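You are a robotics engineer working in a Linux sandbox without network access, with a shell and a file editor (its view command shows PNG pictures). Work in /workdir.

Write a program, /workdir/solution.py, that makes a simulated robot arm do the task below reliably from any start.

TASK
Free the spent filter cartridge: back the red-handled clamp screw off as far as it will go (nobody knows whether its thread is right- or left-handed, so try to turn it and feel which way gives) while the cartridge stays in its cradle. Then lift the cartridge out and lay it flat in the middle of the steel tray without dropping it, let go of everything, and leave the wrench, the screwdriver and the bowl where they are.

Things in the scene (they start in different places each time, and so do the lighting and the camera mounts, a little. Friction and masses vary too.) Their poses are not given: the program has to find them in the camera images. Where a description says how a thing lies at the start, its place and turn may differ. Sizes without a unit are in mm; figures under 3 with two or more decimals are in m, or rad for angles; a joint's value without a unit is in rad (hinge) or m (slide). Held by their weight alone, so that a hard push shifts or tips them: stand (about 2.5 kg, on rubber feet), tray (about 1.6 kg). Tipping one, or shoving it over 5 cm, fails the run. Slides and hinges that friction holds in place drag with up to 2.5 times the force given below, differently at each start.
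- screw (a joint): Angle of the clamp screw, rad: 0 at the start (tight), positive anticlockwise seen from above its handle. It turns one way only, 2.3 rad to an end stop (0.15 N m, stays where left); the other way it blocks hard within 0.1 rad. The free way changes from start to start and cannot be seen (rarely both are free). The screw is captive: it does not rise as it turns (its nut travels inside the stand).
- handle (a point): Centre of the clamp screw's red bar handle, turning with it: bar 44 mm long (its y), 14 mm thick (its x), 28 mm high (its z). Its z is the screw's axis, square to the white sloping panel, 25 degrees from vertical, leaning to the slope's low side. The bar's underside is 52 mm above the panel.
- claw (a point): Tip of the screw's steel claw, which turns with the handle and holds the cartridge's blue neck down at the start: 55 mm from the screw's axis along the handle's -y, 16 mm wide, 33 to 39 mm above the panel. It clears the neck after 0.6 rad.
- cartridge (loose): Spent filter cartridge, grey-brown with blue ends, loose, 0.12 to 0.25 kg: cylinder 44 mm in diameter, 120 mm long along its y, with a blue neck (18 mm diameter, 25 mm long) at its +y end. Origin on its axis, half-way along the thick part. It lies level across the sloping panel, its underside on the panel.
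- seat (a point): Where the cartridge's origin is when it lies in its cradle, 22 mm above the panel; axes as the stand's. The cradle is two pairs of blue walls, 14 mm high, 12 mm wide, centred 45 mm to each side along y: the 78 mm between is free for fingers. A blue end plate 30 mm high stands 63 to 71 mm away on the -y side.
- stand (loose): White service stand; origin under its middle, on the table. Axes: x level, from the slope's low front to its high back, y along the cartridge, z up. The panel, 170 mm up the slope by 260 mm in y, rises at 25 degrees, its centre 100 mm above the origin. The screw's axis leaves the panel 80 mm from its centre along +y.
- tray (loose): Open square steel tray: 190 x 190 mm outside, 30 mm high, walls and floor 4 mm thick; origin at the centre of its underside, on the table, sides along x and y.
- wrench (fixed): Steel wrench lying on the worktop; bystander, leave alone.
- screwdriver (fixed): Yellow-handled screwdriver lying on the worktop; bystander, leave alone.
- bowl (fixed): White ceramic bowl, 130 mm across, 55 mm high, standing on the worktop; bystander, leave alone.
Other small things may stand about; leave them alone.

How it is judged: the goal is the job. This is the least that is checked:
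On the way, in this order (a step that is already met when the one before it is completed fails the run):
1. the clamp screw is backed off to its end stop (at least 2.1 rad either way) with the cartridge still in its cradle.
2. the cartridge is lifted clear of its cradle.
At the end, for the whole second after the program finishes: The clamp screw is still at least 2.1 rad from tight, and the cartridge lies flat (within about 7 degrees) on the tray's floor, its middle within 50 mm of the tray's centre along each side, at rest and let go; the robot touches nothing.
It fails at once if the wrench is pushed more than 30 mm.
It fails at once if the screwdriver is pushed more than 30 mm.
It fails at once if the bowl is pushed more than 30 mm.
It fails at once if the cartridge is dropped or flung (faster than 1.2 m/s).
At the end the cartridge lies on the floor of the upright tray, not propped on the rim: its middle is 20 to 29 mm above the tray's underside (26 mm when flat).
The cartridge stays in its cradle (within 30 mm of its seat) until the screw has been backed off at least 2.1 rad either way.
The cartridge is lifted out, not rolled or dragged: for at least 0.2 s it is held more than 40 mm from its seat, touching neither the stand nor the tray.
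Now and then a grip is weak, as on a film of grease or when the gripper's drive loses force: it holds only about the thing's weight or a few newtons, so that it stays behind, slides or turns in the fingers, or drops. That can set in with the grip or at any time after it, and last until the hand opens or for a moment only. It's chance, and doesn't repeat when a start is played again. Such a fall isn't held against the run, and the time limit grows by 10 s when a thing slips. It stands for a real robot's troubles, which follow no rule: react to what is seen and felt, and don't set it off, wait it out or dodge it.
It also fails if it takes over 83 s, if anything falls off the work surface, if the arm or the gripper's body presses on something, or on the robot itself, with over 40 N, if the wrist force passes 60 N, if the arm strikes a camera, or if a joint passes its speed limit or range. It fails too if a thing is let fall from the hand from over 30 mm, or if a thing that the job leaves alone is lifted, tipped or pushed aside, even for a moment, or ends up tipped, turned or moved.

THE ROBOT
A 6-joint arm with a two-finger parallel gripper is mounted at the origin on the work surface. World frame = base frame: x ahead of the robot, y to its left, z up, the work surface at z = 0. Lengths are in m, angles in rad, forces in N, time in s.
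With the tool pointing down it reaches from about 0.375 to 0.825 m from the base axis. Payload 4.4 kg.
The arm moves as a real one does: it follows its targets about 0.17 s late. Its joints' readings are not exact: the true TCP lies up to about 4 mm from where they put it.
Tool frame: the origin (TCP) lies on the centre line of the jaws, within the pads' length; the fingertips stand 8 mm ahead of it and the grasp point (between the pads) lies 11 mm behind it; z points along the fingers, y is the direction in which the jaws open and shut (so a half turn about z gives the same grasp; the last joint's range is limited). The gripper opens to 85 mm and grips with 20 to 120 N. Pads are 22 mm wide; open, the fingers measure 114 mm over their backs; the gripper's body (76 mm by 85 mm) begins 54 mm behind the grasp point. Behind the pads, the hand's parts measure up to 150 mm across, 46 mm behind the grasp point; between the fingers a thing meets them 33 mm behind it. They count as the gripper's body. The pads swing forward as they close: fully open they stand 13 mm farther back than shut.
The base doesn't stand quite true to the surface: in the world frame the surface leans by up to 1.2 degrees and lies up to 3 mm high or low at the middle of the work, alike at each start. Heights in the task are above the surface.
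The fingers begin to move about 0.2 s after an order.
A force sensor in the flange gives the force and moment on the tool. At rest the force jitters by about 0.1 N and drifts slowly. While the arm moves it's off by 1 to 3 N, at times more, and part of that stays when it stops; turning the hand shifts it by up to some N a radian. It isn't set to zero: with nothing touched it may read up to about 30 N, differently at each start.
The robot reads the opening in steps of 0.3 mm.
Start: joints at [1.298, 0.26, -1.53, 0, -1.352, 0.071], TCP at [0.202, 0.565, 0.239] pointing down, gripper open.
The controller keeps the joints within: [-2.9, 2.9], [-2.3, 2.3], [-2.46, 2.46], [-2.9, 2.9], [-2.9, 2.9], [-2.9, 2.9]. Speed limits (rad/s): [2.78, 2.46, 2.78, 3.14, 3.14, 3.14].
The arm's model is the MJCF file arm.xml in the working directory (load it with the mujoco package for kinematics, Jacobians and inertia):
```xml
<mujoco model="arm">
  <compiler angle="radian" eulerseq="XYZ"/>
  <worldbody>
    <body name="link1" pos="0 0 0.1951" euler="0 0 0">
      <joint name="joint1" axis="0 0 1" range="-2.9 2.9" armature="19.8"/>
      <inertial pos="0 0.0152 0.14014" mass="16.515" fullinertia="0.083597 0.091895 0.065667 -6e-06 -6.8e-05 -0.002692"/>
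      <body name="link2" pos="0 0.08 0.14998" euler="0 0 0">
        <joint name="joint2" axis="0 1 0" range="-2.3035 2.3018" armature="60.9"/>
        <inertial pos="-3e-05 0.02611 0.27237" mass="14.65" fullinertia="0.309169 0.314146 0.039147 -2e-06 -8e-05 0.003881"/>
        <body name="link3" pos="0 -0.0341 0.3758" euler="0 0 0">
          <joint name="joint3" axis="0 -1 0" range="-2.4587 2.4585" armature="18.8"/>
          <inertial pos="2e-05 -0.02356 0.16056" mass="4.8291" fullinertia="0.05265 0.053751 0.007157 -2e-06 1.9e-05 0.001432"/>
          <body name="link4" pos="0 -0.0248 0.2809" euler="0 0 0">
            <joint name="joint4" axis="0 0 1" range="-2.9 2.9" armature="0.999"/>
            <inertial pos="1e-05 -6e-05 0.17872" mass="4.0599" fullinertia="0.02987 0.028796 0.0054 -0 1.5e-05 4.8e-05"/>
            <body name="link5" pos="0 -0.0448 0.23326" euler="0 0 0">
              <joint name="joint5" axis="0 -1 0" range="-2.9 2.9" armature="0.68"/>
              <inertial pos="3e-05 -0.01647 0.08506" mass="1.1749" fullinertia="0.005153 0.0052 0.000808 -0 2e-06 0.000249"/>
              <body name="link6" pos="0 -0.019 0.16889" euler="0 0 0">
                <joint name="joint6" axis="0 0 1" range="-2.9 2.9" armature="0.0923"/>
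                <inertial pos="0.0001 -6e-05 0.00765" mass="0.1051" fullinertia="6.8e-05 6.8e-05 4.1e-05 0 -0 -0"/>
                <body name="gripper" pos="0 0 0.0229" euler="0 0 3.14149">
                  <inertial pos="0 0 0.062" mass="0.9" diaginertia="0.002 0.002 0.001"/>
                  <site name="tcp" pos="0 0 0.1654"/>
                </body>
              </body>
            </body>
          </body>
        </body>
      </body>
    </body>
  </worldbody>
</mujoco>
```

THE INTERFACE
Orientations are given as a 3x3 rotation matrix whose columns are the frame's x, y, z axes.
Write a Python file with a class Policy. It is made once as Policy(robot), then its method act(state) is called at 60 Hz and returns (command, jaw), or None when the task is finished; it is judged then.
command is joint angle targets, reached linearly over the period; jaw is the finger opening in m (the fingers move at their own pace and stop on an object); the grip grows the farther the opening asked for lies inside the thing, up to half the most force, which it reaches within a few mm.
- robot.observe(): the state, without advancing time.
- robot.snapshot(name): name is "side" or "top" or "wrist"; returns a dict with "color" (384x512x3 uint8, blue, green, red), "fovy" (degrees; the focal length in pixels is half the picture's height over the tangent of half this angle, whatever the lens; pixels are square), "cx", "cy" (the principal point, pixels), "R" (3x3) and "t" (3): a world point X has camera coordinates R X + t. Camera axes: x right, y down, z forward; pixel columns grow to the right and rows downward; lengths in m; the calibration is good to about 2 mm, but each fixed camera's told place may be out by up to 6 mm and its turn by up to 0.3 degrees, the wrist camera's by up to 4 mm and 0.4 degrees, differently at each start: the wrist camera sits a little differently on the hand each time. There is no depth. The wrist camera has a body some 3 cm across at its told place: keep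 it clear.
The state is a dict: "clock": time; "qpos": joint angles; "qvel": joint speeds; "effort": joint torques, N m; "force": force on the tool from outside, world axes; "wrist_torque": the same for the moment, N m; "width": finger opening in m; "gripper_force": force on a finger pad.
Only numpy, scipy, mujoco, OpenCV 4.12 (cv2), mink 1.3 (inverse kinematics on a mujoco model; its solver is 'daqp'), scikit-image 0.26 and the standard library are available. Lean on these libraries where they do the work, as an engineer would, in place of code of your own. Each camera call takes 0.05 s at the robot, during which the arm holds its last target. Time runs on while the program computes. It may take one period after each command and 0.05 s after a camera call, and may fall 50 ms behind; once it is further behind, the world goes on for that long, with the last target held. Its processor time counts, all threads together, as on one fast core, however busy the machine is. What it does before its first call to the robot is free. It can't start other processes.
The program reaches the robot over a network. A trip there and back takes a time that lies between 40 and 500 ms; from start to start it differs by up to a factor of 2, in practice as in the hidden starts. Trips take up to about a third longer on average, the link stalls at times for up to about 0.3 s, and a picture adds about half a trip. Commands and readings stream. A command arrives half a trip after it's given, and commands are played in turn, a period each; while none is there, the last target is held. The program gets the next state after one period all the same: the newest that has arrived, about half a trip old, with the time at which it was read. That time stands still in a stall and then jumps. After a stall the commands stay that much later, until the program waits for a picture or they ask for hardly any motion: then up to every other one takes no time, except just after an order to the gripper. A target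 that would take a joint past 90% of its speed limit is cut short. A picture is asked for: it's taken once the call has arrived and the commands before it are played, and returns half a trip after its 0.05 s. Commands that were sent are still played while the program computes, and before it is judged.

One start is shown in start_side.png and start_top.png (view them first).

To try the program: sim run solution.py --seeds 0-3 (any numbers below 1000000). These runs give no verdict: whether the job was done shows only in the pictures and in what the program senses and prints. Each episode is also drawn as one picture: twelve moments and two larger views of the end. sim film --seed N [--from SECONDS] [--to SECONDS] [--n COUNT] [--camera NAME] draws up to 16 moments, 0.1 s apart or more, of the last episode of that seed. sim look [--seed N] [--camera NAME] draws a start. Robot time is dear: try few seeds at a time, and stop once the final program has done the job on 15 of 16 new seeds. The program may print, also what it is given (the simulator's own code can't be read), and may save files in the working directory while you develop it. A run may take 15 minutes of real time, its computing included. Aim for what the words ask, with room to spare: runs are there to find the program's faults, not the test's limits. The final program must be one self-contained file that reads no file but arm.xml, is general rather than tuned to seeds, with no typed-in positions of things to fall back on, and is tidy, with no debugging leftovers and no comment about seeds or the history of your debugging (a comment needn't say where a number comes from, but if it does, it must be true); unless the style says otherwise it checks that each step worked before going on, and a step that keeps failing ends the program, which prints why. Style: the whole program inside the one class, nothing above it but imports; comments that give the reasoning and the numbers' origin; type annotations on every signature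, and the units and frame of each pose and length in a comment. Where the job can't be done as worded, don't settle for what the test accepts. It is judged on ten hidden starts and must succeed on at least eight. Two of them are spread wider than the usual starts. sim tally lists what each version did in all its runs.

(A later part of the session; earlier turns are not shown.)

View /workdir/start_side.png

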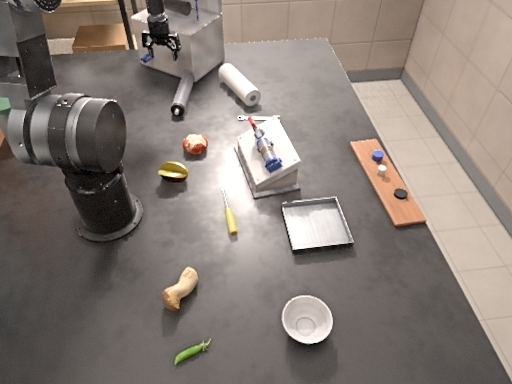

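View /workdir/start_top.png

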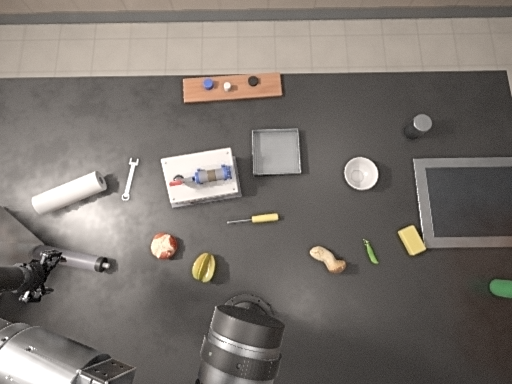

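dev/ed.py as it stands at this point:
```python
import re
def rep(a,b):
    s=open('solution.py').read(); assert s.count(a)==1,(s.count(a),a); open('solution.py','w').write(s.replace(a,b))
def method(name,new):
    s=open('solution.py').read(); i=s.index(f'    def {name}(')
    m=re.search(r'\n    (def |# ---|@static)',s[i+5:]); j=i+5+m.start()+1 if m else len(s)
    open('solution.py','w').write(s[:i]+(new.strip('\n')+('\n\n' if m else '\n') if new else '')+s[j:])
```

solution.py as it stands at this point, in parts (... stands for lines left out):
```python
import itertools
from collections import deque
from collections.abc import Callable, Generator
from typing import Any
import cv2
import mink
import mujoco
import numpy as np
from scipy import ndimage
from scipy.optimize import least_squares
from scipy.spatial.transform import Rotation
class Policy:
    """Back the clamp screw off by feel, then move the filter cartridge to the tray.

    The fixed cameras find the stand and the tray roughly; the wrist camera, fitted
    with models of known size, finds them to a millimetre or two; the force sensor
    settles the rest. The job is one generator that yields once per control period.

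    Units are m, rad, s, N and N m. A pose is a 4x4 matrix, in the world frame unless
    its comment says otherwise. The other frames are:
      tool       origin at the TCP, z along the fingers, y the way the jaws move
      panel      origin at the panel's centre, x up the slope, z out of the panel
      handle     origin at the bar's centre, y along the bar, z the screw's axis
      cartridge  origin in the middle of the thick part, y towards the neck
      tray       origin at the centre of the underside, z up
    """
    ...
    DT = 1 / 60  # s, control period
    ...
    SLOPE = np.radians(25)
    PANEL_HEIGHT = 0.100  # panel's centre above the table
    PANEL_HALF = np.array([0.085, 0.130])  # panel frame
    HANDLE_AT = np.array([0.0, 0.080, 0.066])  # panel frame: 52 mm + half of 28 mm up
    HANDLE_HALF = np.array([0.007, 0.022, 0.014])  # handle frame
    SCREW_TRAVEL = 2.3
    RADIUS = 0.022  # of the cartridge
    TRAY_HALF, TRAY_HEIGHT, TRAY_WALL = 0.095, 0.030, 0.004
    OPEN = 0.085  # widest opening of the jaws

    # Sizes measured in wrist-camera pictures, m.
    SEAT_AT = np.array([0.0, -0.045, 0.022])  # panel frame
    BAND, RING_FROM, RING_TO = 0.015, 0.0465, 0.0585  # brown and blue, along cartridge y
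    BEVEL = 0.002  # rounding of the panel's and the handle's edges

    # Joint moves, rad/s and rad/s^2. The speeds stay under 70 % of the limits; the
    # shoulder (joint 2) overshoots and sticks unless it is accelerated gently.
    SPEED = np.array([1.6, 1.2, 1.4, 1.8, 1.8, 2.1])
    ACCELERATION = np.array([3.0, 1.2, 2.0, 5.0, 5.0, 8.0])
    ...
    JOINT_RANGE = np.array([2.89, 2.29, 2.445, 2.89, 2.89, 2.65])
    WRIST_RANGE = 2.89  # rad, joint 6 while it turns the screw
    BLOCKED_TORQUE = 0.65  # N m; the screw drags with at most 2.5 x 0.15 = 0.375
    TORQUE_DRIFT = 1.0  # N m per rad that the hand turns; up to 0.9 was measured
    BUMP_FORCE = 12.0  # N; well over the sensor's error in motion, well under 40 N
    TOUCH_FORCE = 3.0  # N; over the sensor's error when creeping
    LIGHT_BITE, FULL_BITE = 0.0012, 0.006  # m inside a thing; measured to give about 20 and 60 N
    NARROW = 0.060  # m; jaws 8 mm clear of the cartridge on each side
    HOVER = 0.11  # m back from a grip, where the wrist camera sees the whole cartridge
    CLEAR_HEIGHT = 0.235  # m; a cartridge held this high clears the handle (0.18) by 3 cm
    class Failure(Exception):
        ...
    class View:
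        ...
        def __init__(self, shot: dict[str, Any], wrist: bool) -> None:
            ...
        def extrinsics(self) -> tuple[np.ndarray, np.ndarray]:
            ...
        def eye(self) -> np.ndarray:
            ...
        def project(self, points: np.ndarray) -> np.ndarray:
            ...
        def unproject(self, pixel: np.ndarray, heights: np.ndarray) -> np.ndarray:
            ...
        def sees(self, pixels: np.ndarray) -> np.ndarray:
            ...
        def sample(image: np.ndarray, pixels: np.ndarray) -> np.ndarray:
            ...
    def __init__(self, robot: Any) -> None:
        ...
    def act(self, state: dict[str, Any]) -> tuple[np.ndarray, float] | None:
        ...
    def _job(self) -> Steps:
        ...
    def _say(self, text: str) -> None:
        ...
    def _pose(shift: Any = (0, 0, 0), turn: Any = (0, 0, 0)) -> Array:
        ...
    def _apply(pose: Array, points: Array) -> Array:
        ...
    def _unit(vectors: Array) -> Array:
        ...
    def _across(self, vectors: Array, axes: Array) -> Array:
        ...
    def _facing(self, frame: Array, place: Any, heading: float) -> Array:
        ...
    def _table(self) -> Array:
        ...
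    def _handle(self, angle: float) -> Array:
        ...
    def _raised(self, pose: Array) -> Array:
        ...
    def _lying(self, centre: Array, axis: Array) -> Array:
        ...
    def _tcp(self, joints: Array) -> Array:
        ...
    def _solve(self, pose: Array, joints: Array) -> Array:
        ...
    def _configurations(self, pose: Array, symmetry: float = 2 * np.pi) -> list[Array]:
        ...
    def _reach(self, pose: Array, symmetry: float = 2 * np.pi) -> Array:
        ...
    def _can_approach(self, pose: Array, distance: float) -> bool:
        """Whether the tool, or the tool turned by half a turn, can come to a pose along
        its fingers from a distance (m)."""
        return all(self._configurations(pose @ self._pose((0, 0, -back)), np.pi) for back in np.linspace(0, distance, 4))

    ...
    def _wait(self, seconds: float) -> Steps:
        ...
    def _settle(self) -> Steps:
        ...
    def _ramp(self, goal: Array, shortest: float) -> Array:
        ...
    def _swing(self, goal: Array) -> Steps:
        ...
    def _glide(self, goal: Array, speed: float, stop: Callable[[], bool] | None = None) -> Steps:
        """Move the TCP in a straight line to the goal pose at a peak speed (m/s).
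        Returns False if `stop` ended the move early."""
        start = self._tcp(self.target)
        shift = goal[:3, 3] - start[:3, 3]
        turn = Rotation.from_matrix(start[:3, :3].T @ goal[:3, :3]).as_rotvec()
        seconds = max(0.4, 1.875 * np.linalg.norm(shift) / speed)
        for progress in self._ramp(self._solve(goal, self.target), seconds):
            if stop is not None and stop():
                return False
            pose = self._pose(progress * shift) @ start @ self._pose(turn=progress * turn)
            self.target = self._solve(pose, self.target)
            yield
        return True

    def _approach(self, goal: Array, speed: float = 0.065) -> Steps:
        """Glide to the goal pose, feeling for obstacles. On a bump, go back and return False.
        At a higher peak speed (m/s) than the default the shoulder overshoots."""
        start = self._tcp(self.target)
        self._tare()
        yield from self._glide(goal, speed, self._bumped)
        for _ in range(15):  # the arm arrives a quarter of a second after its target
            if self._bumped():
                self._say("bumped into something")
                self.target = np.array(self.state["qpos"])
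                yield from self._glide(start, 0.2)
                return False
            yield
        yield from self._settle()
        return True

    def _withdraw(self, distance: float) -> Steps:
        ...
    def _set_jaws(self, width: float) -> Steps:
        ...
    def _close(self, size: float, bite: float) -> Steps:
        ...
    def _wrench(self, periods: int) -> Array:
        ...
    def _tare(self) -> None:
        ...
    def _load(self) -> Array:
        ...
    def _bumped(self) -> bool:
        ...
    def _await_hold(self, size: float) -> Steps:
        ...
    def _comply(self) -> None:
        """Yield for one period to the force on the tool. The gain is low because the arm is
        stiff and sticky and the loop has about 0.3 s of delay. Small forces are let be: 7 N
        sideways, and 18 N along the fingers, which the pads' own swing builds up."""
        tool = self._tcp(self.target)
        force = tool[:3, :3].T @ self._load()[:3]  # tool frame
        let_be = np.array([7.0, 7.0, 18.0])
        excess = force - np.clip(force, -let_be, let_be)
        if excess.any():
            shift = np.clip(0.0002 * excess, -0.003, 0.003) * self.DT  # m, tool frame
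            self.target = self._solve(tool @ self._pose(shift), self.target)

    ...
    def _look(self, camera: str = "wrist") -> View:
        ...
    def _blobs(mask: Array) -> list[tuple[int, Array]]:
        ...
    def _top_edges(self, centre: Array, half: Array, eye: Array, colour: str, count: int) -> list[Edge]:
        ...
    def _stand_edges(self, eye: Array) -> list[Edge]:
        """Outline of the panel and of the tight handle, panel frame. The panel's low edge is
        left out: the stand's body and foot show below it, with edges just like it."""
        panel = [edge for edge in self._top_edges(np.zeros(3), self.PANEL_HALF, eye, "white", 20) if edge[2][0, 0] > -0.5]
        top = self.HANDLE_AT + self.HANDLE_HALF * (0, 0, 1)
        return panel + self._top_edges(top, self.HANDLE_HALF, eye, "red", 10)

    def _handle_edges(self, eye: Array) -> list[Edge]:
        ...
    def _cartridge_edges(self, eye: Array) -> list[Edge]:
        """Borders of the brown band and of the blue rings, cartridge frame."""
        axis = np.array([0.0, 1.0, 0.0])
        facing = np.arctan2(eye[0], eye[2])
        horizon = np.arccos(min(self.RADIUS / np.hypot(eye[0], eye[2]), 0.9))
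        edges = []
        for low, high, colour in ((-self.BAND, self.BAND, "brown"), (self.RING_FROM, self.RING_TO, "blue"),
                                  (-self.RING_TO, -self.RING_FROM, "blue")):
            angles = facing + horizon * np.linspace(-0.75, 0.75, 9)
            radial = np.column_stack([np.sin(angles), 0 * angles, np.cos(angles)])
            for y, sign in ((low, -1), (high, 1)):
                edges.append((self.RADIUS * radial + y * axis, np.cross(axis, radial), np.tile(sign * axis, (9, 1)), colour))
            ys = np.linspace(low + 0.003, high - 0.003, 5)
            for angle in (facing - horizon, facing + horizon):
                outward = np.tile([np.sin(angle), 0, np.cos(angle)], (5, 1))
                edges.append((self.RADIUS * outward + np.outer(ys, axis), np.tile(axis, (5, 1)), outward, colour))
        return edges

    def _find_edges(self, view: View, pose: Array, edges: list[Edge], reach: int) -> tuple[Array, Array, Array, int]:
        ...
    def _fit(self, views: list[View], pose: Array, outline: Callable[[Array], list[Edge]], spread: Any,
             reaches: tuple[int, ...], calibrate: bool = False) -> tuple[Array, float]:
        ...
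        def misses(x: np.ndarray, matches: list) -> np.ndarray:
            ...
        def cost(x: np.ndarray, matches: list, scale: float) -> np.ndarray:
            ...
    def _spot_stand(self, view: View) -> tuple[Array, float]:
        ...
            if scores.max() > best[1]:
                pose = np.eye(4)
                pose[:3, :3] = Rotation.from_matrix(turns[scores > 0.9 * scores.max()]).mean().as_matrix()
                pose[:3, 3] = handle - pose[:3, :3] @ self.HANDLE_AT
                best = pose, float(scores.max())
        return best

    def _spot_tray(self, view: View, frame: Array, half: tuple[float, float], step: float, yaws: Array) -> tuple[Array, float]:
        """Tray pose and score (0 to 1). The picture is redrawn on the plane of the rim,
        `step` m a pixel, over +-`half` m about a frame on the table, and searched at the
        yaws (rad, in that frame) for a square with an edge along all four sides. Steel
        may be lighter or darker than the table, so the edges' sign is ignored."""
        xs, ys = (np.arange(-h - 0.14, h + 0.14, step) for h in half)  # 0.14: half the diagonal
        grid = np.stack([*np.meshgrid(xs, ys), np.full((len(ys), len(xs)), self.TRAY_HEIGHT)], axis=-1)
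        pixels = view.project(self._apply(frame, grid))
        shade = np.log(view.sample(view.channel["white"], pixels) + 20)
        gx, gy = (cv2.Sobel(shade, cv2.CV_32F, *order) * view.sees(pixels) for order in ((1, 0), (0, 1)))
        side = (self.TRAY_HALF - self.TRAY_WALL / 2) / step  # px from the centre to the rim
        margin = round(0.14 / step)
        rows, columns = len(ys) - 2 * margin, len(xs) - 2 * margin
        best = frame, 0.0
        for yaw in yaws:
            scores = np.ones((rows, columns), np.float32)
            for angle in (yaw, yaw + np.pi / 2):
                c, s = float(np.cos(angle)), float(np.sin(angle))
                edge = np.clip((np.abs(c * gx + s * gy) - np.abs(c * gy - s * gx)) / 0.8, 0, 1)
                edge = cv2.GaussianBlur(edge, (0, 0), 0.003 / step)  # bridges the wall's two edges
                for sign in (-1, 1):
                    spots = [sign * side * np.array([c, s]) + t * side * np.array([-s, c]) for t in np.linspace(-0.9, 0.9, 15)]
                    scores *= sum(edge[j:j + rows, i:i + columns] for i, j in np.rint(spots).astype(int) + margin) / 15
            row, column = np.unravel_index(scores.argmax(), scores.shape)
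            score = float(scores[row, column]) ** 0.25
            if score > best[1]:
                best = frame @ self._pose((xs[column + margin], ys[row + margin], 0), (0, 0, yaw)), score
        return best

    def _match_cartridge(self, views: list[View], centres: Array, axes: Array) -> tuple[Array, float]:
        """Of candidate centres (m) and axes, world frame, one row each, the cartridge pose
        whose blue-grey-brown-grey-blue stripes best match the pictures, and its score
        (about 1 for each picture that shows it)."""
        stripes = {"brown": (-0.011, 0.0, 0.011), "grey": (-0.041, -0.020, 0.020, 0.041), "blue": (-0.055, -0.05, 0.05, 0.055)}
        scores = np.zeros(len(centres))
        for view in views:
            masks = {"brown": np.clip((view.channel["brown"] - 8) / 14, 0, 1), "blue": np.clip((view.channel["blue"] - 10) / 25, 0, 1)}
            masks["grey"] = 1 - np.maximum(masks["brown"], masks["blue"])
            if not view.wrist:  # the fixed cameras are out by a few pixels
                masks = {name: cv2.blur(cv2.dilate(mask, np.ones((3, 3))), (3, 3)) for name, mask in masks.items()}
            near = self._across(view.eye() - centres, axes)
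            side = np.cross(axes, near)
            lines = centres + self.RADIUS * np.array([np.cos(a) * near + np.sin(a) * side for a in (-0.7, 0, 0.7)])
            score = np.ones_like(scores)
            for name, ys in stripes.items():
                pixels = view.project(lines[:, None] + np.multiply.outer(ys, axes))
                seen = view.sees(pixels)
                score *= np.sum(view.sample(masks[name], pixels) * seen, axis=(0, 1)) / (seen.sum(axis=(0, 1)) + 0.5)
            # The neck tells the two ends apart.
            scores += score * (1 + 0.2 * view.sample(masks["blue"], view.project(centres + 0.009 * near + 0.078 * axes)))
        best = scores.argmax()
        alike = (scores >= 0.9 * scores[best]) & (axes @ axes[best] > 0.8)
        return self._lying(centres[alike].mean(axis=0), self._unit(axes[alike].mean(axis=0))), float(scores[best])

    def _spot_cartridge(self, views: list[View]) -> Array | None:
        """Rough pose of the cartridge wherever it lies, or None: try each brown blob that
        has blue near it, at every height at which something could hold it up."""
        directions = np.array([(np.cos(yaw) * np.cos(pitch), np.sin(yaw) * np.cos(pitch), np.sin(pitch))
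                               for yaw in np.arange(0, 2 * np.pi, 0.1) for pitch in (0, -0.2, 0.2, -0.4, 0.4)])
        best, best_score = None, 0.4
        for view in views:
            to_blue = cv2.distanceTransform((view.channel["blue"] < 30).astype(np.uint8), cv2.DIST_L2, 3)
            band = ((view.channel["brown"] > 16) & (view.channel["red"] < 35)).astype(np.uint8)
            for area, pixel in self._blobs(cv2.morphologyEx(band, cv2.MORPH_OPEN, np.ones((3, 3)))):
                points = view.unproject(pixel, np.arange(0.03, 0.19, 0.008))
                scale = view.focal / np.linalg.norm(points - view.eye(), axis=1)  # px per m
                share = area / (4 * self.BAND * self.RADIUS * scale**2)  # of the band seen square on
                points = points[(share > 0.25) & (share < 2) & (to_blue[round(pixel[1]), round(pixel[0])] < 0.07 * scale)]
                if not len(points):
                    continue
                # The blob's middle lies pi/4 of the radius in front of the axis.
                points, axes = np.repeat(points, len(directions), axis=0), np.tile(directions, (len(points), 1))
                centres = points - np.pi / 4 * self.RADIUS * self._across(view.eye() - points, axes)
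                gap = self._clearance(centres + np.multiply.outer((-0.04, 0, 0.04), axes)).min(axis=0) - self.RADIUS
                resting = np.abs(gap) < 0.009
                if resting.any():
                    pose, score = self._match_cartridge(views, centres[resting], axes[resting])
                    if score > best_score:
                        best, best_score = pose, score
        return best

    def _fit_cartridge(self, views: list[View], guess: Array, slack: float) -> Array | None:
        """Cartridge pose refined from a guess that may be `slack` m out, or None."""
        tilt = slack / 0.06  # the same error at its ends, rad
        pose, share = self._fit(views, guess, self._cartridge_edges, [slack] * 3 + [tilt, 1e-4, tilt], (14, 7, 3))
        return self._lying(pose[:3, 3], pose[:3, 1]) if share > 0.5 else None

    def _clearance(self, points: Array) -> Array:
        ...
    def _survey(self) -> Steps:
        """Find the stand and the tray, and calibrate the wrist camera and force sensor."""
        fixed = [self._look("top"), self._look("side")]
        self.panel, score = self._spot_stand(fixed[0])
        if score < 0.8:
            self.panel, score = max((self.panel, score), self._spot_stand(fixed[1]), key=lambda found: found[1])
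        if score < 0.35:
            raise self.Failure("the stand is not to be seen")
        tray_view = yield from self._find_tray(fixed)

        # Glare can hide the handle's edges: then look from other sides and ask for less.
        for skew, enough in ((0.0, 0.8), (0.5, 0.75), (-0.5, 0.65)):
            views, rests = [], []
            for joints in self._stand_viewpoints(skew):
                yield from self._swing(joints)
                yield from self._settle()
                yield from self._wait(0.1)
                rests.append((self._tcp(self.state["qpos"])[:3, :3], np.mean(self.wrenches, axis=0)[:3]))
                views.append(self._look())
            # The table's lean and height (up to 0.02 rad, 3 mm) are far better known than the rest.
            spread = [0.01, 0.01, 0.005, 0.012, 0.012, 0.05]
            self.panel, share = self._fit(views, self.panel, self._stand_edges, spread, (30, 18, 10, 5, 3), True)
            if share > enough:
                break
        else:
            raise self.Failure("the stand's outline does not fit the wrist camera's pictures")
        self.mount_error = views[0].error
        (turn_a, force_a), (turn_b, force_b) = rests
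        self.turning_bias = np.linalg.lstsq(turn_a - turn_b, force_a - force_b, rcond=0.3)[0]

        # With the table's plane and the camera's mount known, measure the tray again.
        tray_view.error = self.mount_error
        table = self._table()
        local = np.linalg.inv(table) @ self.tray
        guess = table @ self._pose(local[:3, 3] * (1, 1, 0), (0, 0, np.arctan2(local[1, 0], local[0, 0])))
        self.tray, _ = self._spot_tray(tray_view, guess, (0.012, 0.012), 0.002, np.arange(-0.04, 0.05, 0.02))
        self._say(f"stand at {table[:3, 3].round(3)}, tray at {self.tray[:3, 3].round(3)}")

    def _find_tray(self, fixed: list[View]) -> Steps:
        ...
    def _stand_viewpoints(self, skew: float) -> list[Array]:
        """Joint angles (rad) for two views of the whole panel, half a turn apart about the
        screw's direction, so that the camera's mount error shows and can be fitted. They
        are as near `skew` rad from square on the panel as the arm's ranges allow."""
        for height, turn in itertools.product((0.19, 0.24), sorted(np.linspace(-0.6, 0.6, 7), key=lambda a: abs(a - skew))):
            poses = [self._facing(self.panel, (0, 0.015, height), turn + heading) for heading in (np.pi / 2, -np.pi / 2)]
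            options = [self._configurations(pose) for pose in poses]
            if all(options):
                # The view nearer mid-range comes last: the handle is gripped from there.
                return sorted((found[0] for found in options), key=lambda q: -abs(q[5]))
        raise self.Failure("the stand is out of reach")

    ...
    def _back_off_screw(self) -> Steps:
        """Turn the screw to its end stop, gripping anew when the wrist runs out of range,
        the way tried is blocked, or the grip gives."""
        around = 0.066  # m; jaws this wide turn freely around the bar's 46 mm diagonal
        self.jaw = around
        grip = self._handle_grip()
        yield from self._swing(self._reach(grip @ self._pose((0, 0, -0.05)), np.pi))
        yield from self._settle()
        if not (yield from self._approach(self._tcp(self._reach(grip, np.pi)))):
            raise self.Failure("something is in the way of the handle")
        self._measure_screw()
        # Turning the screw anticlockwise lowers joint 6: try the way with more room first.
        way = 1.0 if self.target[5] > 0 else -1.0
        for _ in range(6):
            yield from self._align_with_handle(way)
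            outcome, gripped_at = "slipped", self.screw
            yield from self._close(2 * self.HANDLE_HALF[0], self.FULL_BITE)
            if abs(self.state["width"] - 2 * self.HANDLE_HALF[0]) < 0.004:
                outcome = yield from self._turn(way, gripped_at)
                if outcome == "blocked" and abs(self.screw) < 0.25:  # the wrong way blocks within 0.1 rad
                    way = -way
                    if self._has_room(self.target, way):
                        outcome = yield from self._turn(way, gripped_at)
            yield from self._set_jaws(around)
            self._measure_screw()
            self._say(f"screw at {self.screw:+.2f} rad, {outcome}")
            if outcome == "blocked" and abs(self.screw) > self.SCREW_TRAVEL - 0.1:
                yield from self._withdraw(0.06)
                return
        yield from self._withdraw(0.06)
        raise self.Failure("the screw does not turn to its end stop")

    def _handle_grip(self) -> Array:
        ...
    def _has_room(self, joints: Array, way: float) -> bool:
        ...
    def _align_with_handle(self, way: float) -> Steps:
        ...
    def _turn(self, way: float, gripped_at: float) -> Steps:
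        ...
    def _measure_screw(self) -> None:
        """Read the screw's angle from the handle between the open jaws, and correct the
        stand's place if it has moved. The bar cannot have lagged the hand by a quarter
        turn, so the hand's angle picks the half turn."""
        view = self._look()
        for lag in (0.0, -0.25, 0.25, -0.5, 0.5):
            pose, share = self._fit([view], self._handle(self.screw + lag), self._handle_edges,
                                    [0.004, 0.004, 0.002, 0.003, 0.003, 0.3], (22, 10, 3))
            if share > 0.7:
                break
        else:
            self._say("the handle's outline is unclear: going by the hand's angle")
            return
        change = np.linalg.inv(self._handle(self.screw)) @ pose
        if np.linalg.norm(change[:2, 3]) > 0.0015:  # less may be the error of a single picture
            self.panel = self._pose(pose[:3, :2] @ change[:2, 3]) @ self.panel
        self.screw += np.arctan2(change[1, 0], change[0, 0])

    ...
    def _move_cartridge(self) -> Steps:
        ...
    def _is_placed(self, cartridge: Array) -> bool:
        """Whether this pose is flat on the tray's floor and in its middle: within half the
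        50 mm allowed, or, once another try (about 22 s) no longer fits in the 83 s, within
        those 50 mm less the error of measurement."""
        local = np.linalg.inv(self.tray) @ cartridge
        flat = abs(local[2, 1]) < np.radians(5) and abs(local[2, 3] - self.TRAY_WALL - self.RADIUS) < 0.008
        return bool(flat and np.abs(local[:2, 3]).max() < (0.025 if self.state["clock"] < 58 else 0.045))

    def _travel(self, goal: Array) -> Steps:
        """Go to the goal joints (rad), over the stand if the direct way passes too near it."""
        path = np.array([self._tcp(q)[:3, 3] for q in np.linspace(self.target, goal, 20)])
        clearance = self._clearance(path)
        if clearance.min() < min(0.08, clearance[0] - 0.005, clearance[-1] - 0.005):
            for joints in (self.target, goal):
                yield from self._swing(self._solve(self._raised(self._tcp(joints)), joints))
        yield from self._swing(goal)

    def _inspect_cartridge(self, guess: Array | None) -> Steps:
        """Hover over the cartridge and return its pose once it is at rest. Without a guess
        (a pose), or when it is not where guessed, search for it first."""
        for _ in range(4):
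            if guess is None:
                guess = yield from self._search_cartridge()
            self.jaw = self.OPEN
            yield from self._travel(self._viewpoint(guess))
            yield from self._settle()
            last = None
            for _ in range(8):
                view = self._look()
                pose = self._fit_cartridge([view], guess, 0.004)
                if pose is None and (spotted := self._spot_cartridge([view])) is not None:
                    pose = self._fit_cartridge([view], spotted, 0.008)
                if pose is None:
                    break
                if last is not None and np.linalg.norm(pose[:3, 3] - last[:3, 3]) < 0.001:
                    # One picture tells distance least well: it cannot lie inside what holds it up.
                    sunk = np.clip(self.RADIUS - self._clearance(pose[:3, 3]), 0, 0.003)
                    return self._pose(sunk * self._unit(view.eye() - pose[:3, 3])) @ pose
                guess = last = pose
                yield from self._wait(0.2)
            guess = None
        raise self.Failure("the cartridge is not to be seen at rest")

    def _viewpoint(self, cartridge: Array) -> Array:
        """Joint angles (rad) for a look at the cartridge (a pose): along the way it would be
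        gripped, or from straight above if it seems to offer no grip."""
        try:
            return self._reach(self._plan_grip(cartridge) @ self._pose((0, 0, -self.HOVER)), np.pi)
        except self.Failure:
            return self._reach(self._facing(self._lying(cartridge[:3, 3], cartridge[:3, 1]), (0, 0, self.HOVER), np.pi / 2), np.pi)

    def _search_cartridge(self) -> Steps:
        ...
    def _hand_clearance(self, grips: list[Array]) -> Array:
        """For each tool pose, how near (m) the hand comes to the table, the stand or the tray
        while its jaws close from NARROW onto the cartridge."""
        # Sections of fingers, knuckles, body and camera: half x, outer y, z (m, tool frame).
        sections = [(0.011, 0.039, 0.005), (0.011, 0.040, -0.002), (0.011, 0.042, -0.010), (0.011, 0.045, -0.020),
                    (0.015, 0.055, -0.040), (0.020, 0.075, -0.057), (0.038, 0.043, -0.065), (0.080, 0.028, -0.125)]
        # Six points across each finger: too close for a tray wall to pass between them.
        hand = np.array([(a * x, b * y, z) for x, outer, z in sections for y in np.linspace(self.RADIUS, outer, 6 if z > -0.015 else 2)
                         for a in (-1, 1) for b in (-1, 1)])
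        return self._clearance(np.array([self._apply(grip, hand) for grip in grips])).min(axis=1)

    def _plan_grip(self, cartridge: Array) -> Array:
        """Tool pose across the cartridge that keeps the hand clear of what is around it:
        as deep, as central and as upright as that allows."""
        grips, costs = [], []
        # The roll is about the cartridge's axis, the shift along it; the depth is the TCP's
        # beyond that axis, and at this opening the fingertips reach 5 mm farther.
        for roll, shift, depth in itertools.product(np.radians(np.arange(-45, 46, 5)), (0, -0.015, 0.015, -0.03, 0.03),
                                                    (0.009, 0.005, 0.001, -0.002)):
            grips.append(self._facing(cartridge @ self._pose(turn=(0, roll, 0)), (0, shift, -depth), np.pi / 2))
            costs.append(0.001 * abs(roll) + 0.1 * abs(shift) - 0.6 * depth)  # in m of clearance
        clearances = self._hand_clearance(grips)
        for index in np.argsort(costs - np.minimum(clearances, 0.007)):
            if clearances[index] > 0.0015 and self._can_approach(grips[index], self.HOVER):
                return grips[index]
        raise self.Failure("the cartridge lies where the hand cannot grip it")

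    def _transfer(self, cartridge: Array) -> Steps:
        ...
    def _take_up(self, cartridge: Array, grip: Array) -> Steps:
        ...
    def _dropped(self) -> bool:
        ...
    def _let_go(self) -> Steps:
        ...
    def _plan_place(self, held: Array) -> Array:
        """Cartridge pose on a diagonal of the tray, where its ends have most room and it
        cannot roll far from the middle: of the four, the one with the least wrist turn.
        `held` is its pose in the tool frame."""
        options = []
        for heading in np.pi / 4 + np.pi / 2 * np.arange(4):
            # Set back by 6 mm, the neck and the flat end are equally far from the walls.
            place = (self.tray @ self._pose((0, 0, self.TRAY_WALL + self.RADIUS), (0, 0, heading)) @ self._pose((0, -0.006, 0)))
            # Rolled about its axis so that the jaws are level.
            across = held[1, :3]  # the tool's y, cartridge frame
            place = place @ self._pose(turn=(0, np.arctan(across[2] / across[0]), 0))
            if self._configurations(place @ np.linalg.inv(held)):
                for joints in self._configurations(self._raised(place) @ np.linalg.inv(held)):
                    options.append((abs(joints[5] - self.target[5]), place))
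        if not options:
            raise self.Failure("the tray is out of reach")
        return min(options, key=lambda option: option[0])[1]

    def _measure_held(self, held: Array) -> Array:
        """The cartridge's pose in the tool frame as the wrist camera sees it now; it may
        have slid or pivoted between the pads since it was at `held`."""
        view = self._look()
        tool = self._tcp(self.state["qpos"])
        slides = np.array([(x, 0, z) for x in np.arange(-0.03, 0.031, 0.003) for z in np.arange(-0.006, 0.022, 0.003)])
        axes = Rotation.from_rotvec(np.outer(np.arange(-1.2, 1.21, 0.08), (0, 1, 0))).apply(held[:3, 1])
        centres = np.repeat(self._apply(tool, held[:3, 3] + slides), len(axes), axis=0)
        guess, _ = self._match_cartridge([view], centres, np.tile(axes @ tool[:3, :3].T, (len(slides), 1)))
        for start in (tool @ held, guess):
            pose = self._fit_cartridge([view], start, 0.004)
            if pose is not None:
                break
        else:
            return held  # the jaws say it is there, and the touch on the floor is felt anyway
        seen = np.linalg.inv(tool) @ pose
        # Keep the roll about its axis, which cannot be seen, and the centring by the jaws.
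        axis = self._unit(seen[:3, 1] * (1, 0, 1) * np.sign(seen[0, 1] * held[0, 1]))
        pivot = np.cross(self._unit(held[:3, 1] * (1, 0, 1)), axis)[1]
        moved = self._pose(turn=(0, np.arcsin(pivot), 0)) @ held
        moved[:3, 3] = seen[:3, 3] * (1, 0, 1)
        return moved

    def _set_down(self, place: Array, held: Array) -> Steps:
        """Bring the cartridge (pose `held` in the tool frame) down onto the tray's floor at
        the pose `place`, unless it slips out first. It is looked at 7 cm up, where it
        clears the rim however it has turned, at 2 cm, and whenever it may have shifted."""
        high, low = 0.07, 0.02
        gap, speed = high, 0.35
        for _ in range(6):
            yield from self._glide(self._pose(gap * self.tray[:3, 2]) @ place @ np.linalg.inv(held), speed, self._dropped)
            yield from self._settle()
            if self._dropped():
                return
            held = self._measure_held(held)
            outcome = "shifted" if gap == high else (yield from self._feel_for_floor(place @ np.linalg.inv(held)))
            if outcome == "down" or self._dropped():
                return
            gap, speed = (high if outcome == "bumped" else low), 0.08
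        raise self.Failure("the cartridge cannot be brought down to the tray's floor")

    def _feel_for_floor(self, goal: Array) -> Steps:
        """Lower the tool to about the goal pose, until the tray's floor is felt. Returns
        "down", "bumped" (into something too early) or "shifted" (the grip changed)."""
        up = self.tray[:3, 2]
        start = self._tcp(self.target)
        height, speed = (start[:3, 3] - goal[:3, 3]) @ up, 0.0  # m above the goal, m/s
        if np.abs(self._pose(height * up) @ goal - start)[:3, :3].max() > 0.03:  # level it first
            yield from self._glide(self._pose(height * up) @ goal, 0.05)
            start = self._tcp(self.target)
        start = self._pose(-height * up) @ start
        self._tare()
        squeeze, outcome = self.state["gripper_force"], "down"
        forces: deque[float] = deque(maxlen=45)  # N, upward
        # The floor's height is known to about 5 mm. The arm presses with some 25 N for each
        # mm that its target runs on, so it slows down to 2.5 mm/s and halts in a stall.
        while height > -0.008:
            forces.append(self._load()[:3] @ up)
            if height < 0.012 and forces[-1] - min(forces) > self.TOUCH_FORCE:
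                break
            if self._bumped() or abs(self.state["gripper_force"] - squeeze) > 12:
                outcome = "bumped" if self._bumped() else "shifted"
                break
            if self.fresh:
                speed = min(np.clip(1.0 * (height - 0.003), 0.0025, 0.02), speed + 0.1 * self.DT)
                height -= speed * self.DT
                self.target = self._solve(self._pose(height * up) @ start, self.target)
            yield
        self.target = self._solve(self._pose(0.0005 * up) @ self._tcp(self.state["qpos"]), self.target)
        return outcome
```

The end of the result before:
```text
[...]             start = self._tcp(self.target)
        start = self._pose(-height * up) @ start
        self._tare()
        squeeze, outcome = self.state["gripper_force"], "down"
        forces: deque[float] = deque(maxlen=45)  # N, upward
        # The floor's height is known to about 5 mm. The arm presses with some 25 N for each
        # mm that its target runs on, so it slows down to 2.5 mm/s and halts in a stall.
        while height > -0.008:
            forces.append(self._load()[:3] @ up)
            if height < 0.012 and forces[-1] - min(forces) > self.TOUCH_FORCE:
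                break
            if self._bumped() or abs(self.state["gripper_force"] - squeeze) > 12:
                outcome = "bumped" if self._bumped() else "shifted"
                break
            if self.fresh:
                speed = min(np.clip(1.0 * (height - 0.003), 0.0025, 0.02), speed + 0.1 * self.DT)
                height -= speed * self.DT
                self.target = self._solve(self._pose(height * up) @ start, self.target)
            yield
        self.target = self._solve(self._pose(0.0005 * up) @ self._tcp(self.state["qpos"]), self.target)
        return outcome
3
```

```bash
cd /workdir; cat > /tmp/e.py <<'E'
import sys; sys.path.insert(0,'dev')
from ed import *
rep('''        if not (yield from self._approach(self._tcp(self._reach(grip, np.pi)))):
            raise''','''        for _ in range(2):
            if (yield from self._approach(self._tcp(self._reach(grip, np.pi)))):
                break
            yield from self._settle()
        else:
            raise''')
method('_fit_cartridge','''
    def _fit_cartridge(self, view: View, guesses: list[Array | None]) -> Array | None:
        """The best cartridge pose refined from guessed poses, or None if none fits."""
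        spread = [0.005, 0.005, 0.005, 0.08, 1e-4, 0.08]  # m and rad; its roll cannot be seen
        fits = [self._fit([view], guess, self._cartridge_edges, spread, (14, 7, 3))
                for guess in guesses if guess is not None]
        pose, share = max(fits, key=lambda fit: fit[1])
        return self._lying(pose[:3, 3], pose[:3, 1]) if share > 0.5 else None
''')
rep('''                pose = self._fit_cartridge([view], guess, 0.004)
                if pose is None and (spotted := self._spot_cartridge([view])) is not None:
                    pose = self._fit_cartridge([view], spotted, 0.008)
''','''                pose = self._fit_cartridge(view, [guess])
                if pose is None:
                    pose = self._fit_cartridge(view, [guess, self._spot_cartridge([view])])
''')
rep('''        for start in (tool @ held, guess):
            pose = self._fit_cartridge([view], start, 0.004)
            if pose is not None:
                break
        else:
''','''        pose = self._fit_cartridge(view, [tool @ held, guess])
        if pose is None:
''')
rep('''        slides = np.array([(x, 0, z) for x in np.arange(-0.03, 0.031, 0.003) for z in np.arange(-0.006, 0.022, 0.003)])
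        axes = Rotation.from_rotvec(np.outer(np.arange(-1.2, 1.21, 0.08), (0, 1, 0))).apply(held[:3, 1])
''','''        # Candidates, tool frame: slid (m) along and out of the pads, pivoted (rad) between them.
        slides = np.array([(x, 0, z) for x in np.linspace(-0.03, 0.03, 21) for z in np.linspace(-0.009, 0.018, 10)])
        axes = Rotation.from_rotvec(np.outer(np.linspace(-0.64, 0.64, 17), (0, 1, 0))).apply(held[:3, 1])
''')
rep("    # Sizes measured in wrist-camera pictures, m.","    # Sizes read off wrist-camera pictures, m.")
rep('''        return all(self._configurations(pose @ self._pose((0, 0, -back)), np.pi) for back in np.linspace(0, distance, 4))
''','''        way_in = (pose @ self._pose((0, 0, -back)) for back in np.linspace(0, distance, 4))
        return all(self._configurations(step, np.pi) for step in way_in)
''')
rep('''        panel = [edge for edge in self._top_edges(np.zeros(3), self.PANEL_HALF, eye, "white", 20) if edge[2][0, 0] > -0.5]
''','''        panel = self._top_edges(np.zeros(3), self.PANEL_HALF, eye, "white", 20)
        panel = [edge for edge in panel if edge[2][0, 0] > -0.5]  # those not facing down the slope
''')
rep('''                edges.append((self.RADIUS * radial + y * axis, np.cross(axis, radial), np.tile(sign * axis, (9, 1)), colour))
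''','''                arc = self.RADIUS * radial + y * axis
                edges.append((arc, np.cross(axis, radial), np.tile(sign * axis, (9, 1)), colour))
''')
rep('''    def _spot_tray(self, view: View, frame: Array, half: tuple[float, float], step: float, yaws: Array) -> tuple[Array, float]:''',
'''    def _spot_tray(self, view: View, frame: Array, half: tuple[float, float], step: float,
                   yaws: Array) -> tuple[Array, float]:''')
rep('''                    spots = [sign * side * np.array([c, s]) + t * side * np.array([-s, c]) for t in np.linspace(-0.9, 0.9, 15)]
                    scores *= sum(edge[j:j + rows, i:i + columns] for i, j in np.rint(spots).astype(int) + margin) / 15
''','''                    spots = side * (sign * np.array([c, s]) + np.outer(np.linspace(-0.9, 0.9, 15), (-s, c)))  # px
                    corners = np.rint(spots).astype(int) + margin
                    scores *= sum(edge[j:j + rows, i:i + columns] for i, j in corners) / len(corners)
''')
rep('''        stripes = {"brown": (-0.011, 0.0, 0.011), "grey": (-0.041, -0.020, 0.020, 0.041), "blue": (-0.055, -0.05, 0.05, 0.055)}
''','''        stripes = {"brown": (-0.011, 0.0, 0.011),  # where to sample, m along cartridge y
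                   "grey": (-0.041, -0.020, 0.020, 0.041),
                   "blue": (-0.055, -0.050, 0.050, 0.055)}
''')
rep('''/ 14, 0, 1), "blue": np.clip(''','''/ 14, 0, 1),
                     "blue": np.clip(''')
rep('''                score *= np.sum(view.sample(masks[name], pixels) * seen, axis=(0, 1)) / (seen.sum(axis=(0, 1)) + 0.5)
            # The neck tells the two ends apart.
            scores += score * (1 + 0.2 * view.sample(masks["blue"], view.project(centres + 0.009 * near + 0.078 * axes)))
''','''                score *= np.sum(view.sample(masks[name], pixels) * seen, axis=(0, 1)) / (seen.sum(axis=(0, 1)) + 0.5)
            neck = centres + 0.009 * near + 0.078 * axes  # m, world frame; it tells the two ends apart
            scores += score * (1 + 0.2 * view.sample(masks["blue"], view.project(neck)))
''')
rep('''                points = points[(share > 0.25) & (share < 2) & (to_blue[round(pixel[1]), round(pixel[0])] < 0.07 * scale)]
''','''                near_blue = to_blue[round(pixel[1]), round(pixel[0])] / scale < 0.07  # m
                points = points[(share > 0.25) & (share < 2) & near_blue]
''')
rep('''                points = view.unproject(pixel, np.arange(0.03, 0.19, 0.008))
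''','''                points = view.unproject(pixel, np.arange(0.03, 0.19, 0.008))  # m, world frame
''')
rep('''        for height, turn in itertools.product((0.19, 0.24), sorted(np.linspace(-0.6, 0.6, 7), key=lambda a: abs(a - skew))):
            poses = [self._facing(self.panel, (0, 0.015, height), turn + heading) for heading in (np.pi / 2, -np.pi / 2)]
''','''        turns = sorted(np.linspace(-0.6, 0.6, 7), key=lambda turn: abs(turn - skew))
        for height, turn in itertools.product((0.19, 0.24), turns):
            place = (0, 0.015, height)  # of the TCP, m, panel frame
            poses = [self._facing(self.panel, place, turn + heading) for heading in (np.pi / 2, -np.pi / 2)]
''')
rep('''            return self._reach(self._facing(self._lying(cartridge[:3, 3], cartridge[:3, 1]), (0, 0, self.HOVER), np.pi / 2), np.pi)
''','''            upright = self._lying(cartridge[:3, 3], cartridge[:3, 1])  # pose
            return self._reach(self._facing(upright, (0, 0, self.HOVER), np.pi / 2), np.pi)
''')
rep('''        hand = np.array([(a * x, b * y, z) for x, outer, z in sections for y in np.linspace(self.RADIUS, outer, 6 if z > -0.015 else 2)
''','''        hand = np.array([(a * x, b * y, z) for x, outer, z in sections
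                         for y in np.linspace(self.RADIUS, outer, 6 if z > -0.015 else 2)
''')
rep('''        # The roll is about the cartridge's axis, the shift along it; the depth is the TCP's
        # beyond that axis, and at this opening the fingertips reach 5 mm farther.
        for roll, shift, depth in itertools.product(np.radians(np.arange(-45, 46, 5)), (0, -0.015, 0.015, -0.03, 0.03),
                                                    (0.009, 0.005, 0.001, -0.002)):
''','''        rolls = np.radians(np.arange(-45, 46, 5))  # about the cartridge's axis
        shifts = (0, -0.015, 0.015, -0.03, 0.03)  # m along that axis
        depths = (0.009, 0.005, 0.001, -0.002)  # m of the TCP beyond it; the fingertips reach 5 mm farther
        for roll, shift, depth in itertools.product(rolls, shifts, depths):
''')
rep('''            place = (self.tray @ self._pose((0, 0, self.TRAY_WALL + self.RADIUS), (0, 0, heading)) @ self._pose((0, -0.006, 0)))
''','''            middle = self.tray @ self._pose((0, 0, self.TRAY_WALL + self.RADIUS), (0, 0, heading))  # pose
            place = middle @ self._pose((0, -0.006, 0))
''')
rep('''        high, low = 0.07, 0.02
        gap, speed = high, 0.35
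        for _ in range(6):
            yield from self._glide(self._pose(gap * self.tray[:3, 2]) @ place @ np.linalg.inv(held), speed, self._dropped)
''','''        high, low = 0.07, 0.02  # m above `place`
        gap, speed = high, 0.35  # m, m/s
        for _ in range(6):
            above = self._pose(gap * self.tray[:3, 2]) @ place  # cartridge pose
            yield from self._glide(above @ np.linalg.inv(held), speed, self._dropped)
''')
rep('''        start = self._tcp(self.target)
        height, speed = (start[:3, 3] - goal[:3, 3]) @ up, 0.0  # m above the goal, m/s
        if np.abs(self._pose(height * up) @ goal - start)[:3, :3].max() > 0.03:  # level it first
            yield from self._glide(self._pose(height * up) @ goal, 0.05)
            start = self._tcp(self.target)
        start = self._pose(-height * up) @ start
''','''        tool = self._tcp(self.target)
        height, speed = (tool[:3, 3] - goal[:3, 3]) @ up, 0.0  # m above the goal, m/s
        if np.abs(goal - tool)[:3, :3].max() > 0.03:  # rad; the cartridge has pivoted: level it first
            yield from self._glide(self._pose(height * up) @ goal, 0.05)
        goal = self._pose(-height * up) @ self._tcp(self.target)  # straight down from here
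''')
rep("self._pose(height * up) @ start, self.target)","self._pose(height * up) @ goal, self.target)")
rep("np.clip(1.0 * (height - 0.003), 0.0025, 0.02), speed + 0.1 * self.DT)","np.clip(height - 0.003, 0.0025, 0.02), speed + 0.1 * self.DT)  # 1 mm/s per mm to go")
rep('''        self.target = self._solve(self._pose(0.0005 * up)''','''        # Take back the target's lead, and half a mm more to unload the cartridge.
        self.target = self._solve(self._pose(0.0005 * up)''')
rep('''            spread = [0.01, 0.01, 0.005, 0.012, 0.012, 0.05]
''','''            spread = [0.01, 0.01, 0.005, 0.012, 0.012, 0.05]  # m and rad, panel frame
''')
rep('''        table = self._table()
        local = np.linalg.inv(table) @ self.tray
''','''        table = self._table()
        local = np.linalg.inv(table) @ self.tray  # tray pose, stand's frame
''')
rep("        local = np.linalg.inv(self.tray) @ cartridge\n","        local = np.linalg.inv(self.tray) @ cartridge  # cartridge pose, tray frame\n")
rep("        change = np.linalg.inv(self._handle(self.screw)) @ pose\n","        change = np.linalg.inv(self._handle(self.screw)) @ pose  # seen pose, expected handle's frame\n")
rep("        seen = np.linalg.inv(tool) @ pose\n","        seen = np.linalg.inv(tool) @ pose  # cartridge pose, tool frame\n")
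rep("> 0.0015:  # less may","> 0.0015:  # m; less may")
rep("        clearance = self._clearance(path)\n","        clearance = self._clearance(path)  # m; 8 cm is enough for the hand's half width\n")
rep('''    its comment says otherwise. The other frames are:''','''    its comment says otherwise; a shift multiplied onto a pose from the left is in the
    world frame, one from the right in that pose's own frame. The other frames are:''')
E
python /tmp/e.py; awk 'length>120{print FILENAME": "FNR": "length}' solution.py
cat > dev/off5.py <<'E'
import sys,glob,pickle; sys.path.insert(0,'.')
from solution import *
np.set_printoptions(precision=1,suppress=True,linewidth=200); rng=np.random.default_rng(1); errs=[]; sl=[]
for f in sorted(glob.glob('data/r_[b-h]*')):
    d=pickle.load(open(f,'rb')); P=Policy(None); L=d['log']; T=np.array([l[0]['clock'] for l in L])
    q6=np.array([l[0]['qpos'][5] for l in L]); tz=np.array([l[4][3:]@d['panel'][:3,2] for l in L]); sc=np.abs([l[3] for l in L]); w=np.array([l[0]['width'] for l in L])
    i=np.flatnonzero((sc>.7)&(sc<1.9)&(w<.016))
    if len(i)>40: i=i[:-30]; sl.append(np.abs((tz[i+30]-tz[i])/(q6[i+30]-q6[i])).max())
    for k,(n,t,sh,q) in enumerate(d['shots']):
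        l=L[np.searchsorted(T,t)]
        if n=='wrist' and abs(l[0]['width']-.0425)<.002:
            v=P.View(sh,True); v.error=d['mount']; P._look=lambda:v; P.state={'qpos':q}; P.panel=d['panel']
            true=np.linalg.inv(P._tcp(q))@[x for x in d['notes'] if x[0]==k+1][-1][2]
            for _ in range(3):
                h=P._pose(true[:3,3]+[rng.uniform(-.008,.008),0,rng.uniform(-.013,0)],(0,rng.uniform(-.35,.35),0))@np.block([[true[:3,:3],np.zeros((3,1))],[0,0,0,1]])
                r=P._measure_held(h); errs.append([*(r-true)[[0,2],3]*1e3,(r-true)[2,1]*57,r is h])
errs=np.abs(errs); print(len(errs),'median',np.median(errs,0),'max',errs.max(0),'unseen',errs[:,3].sum(),'z>3',(errs[:,1]>3).sum()); print('drift',np.round(sorted(sl),2).tolist())
E
python dev/off5.py
```

```text
69 median [0.1 0.1 0.2 0. ] max [1.  1.5 1.4 0. ] unseen 0.0 z>3 0
drift [0.05, 0.07, 0.09, 0.14, 0.14, 0.17, 0.18, 0.19, 0.19, 0.19, 0.21, 0.22, 0.22, 0.38, 0.47, 0.59, 0.77, 0.82, 0.85, 0.86, 1.0]
```

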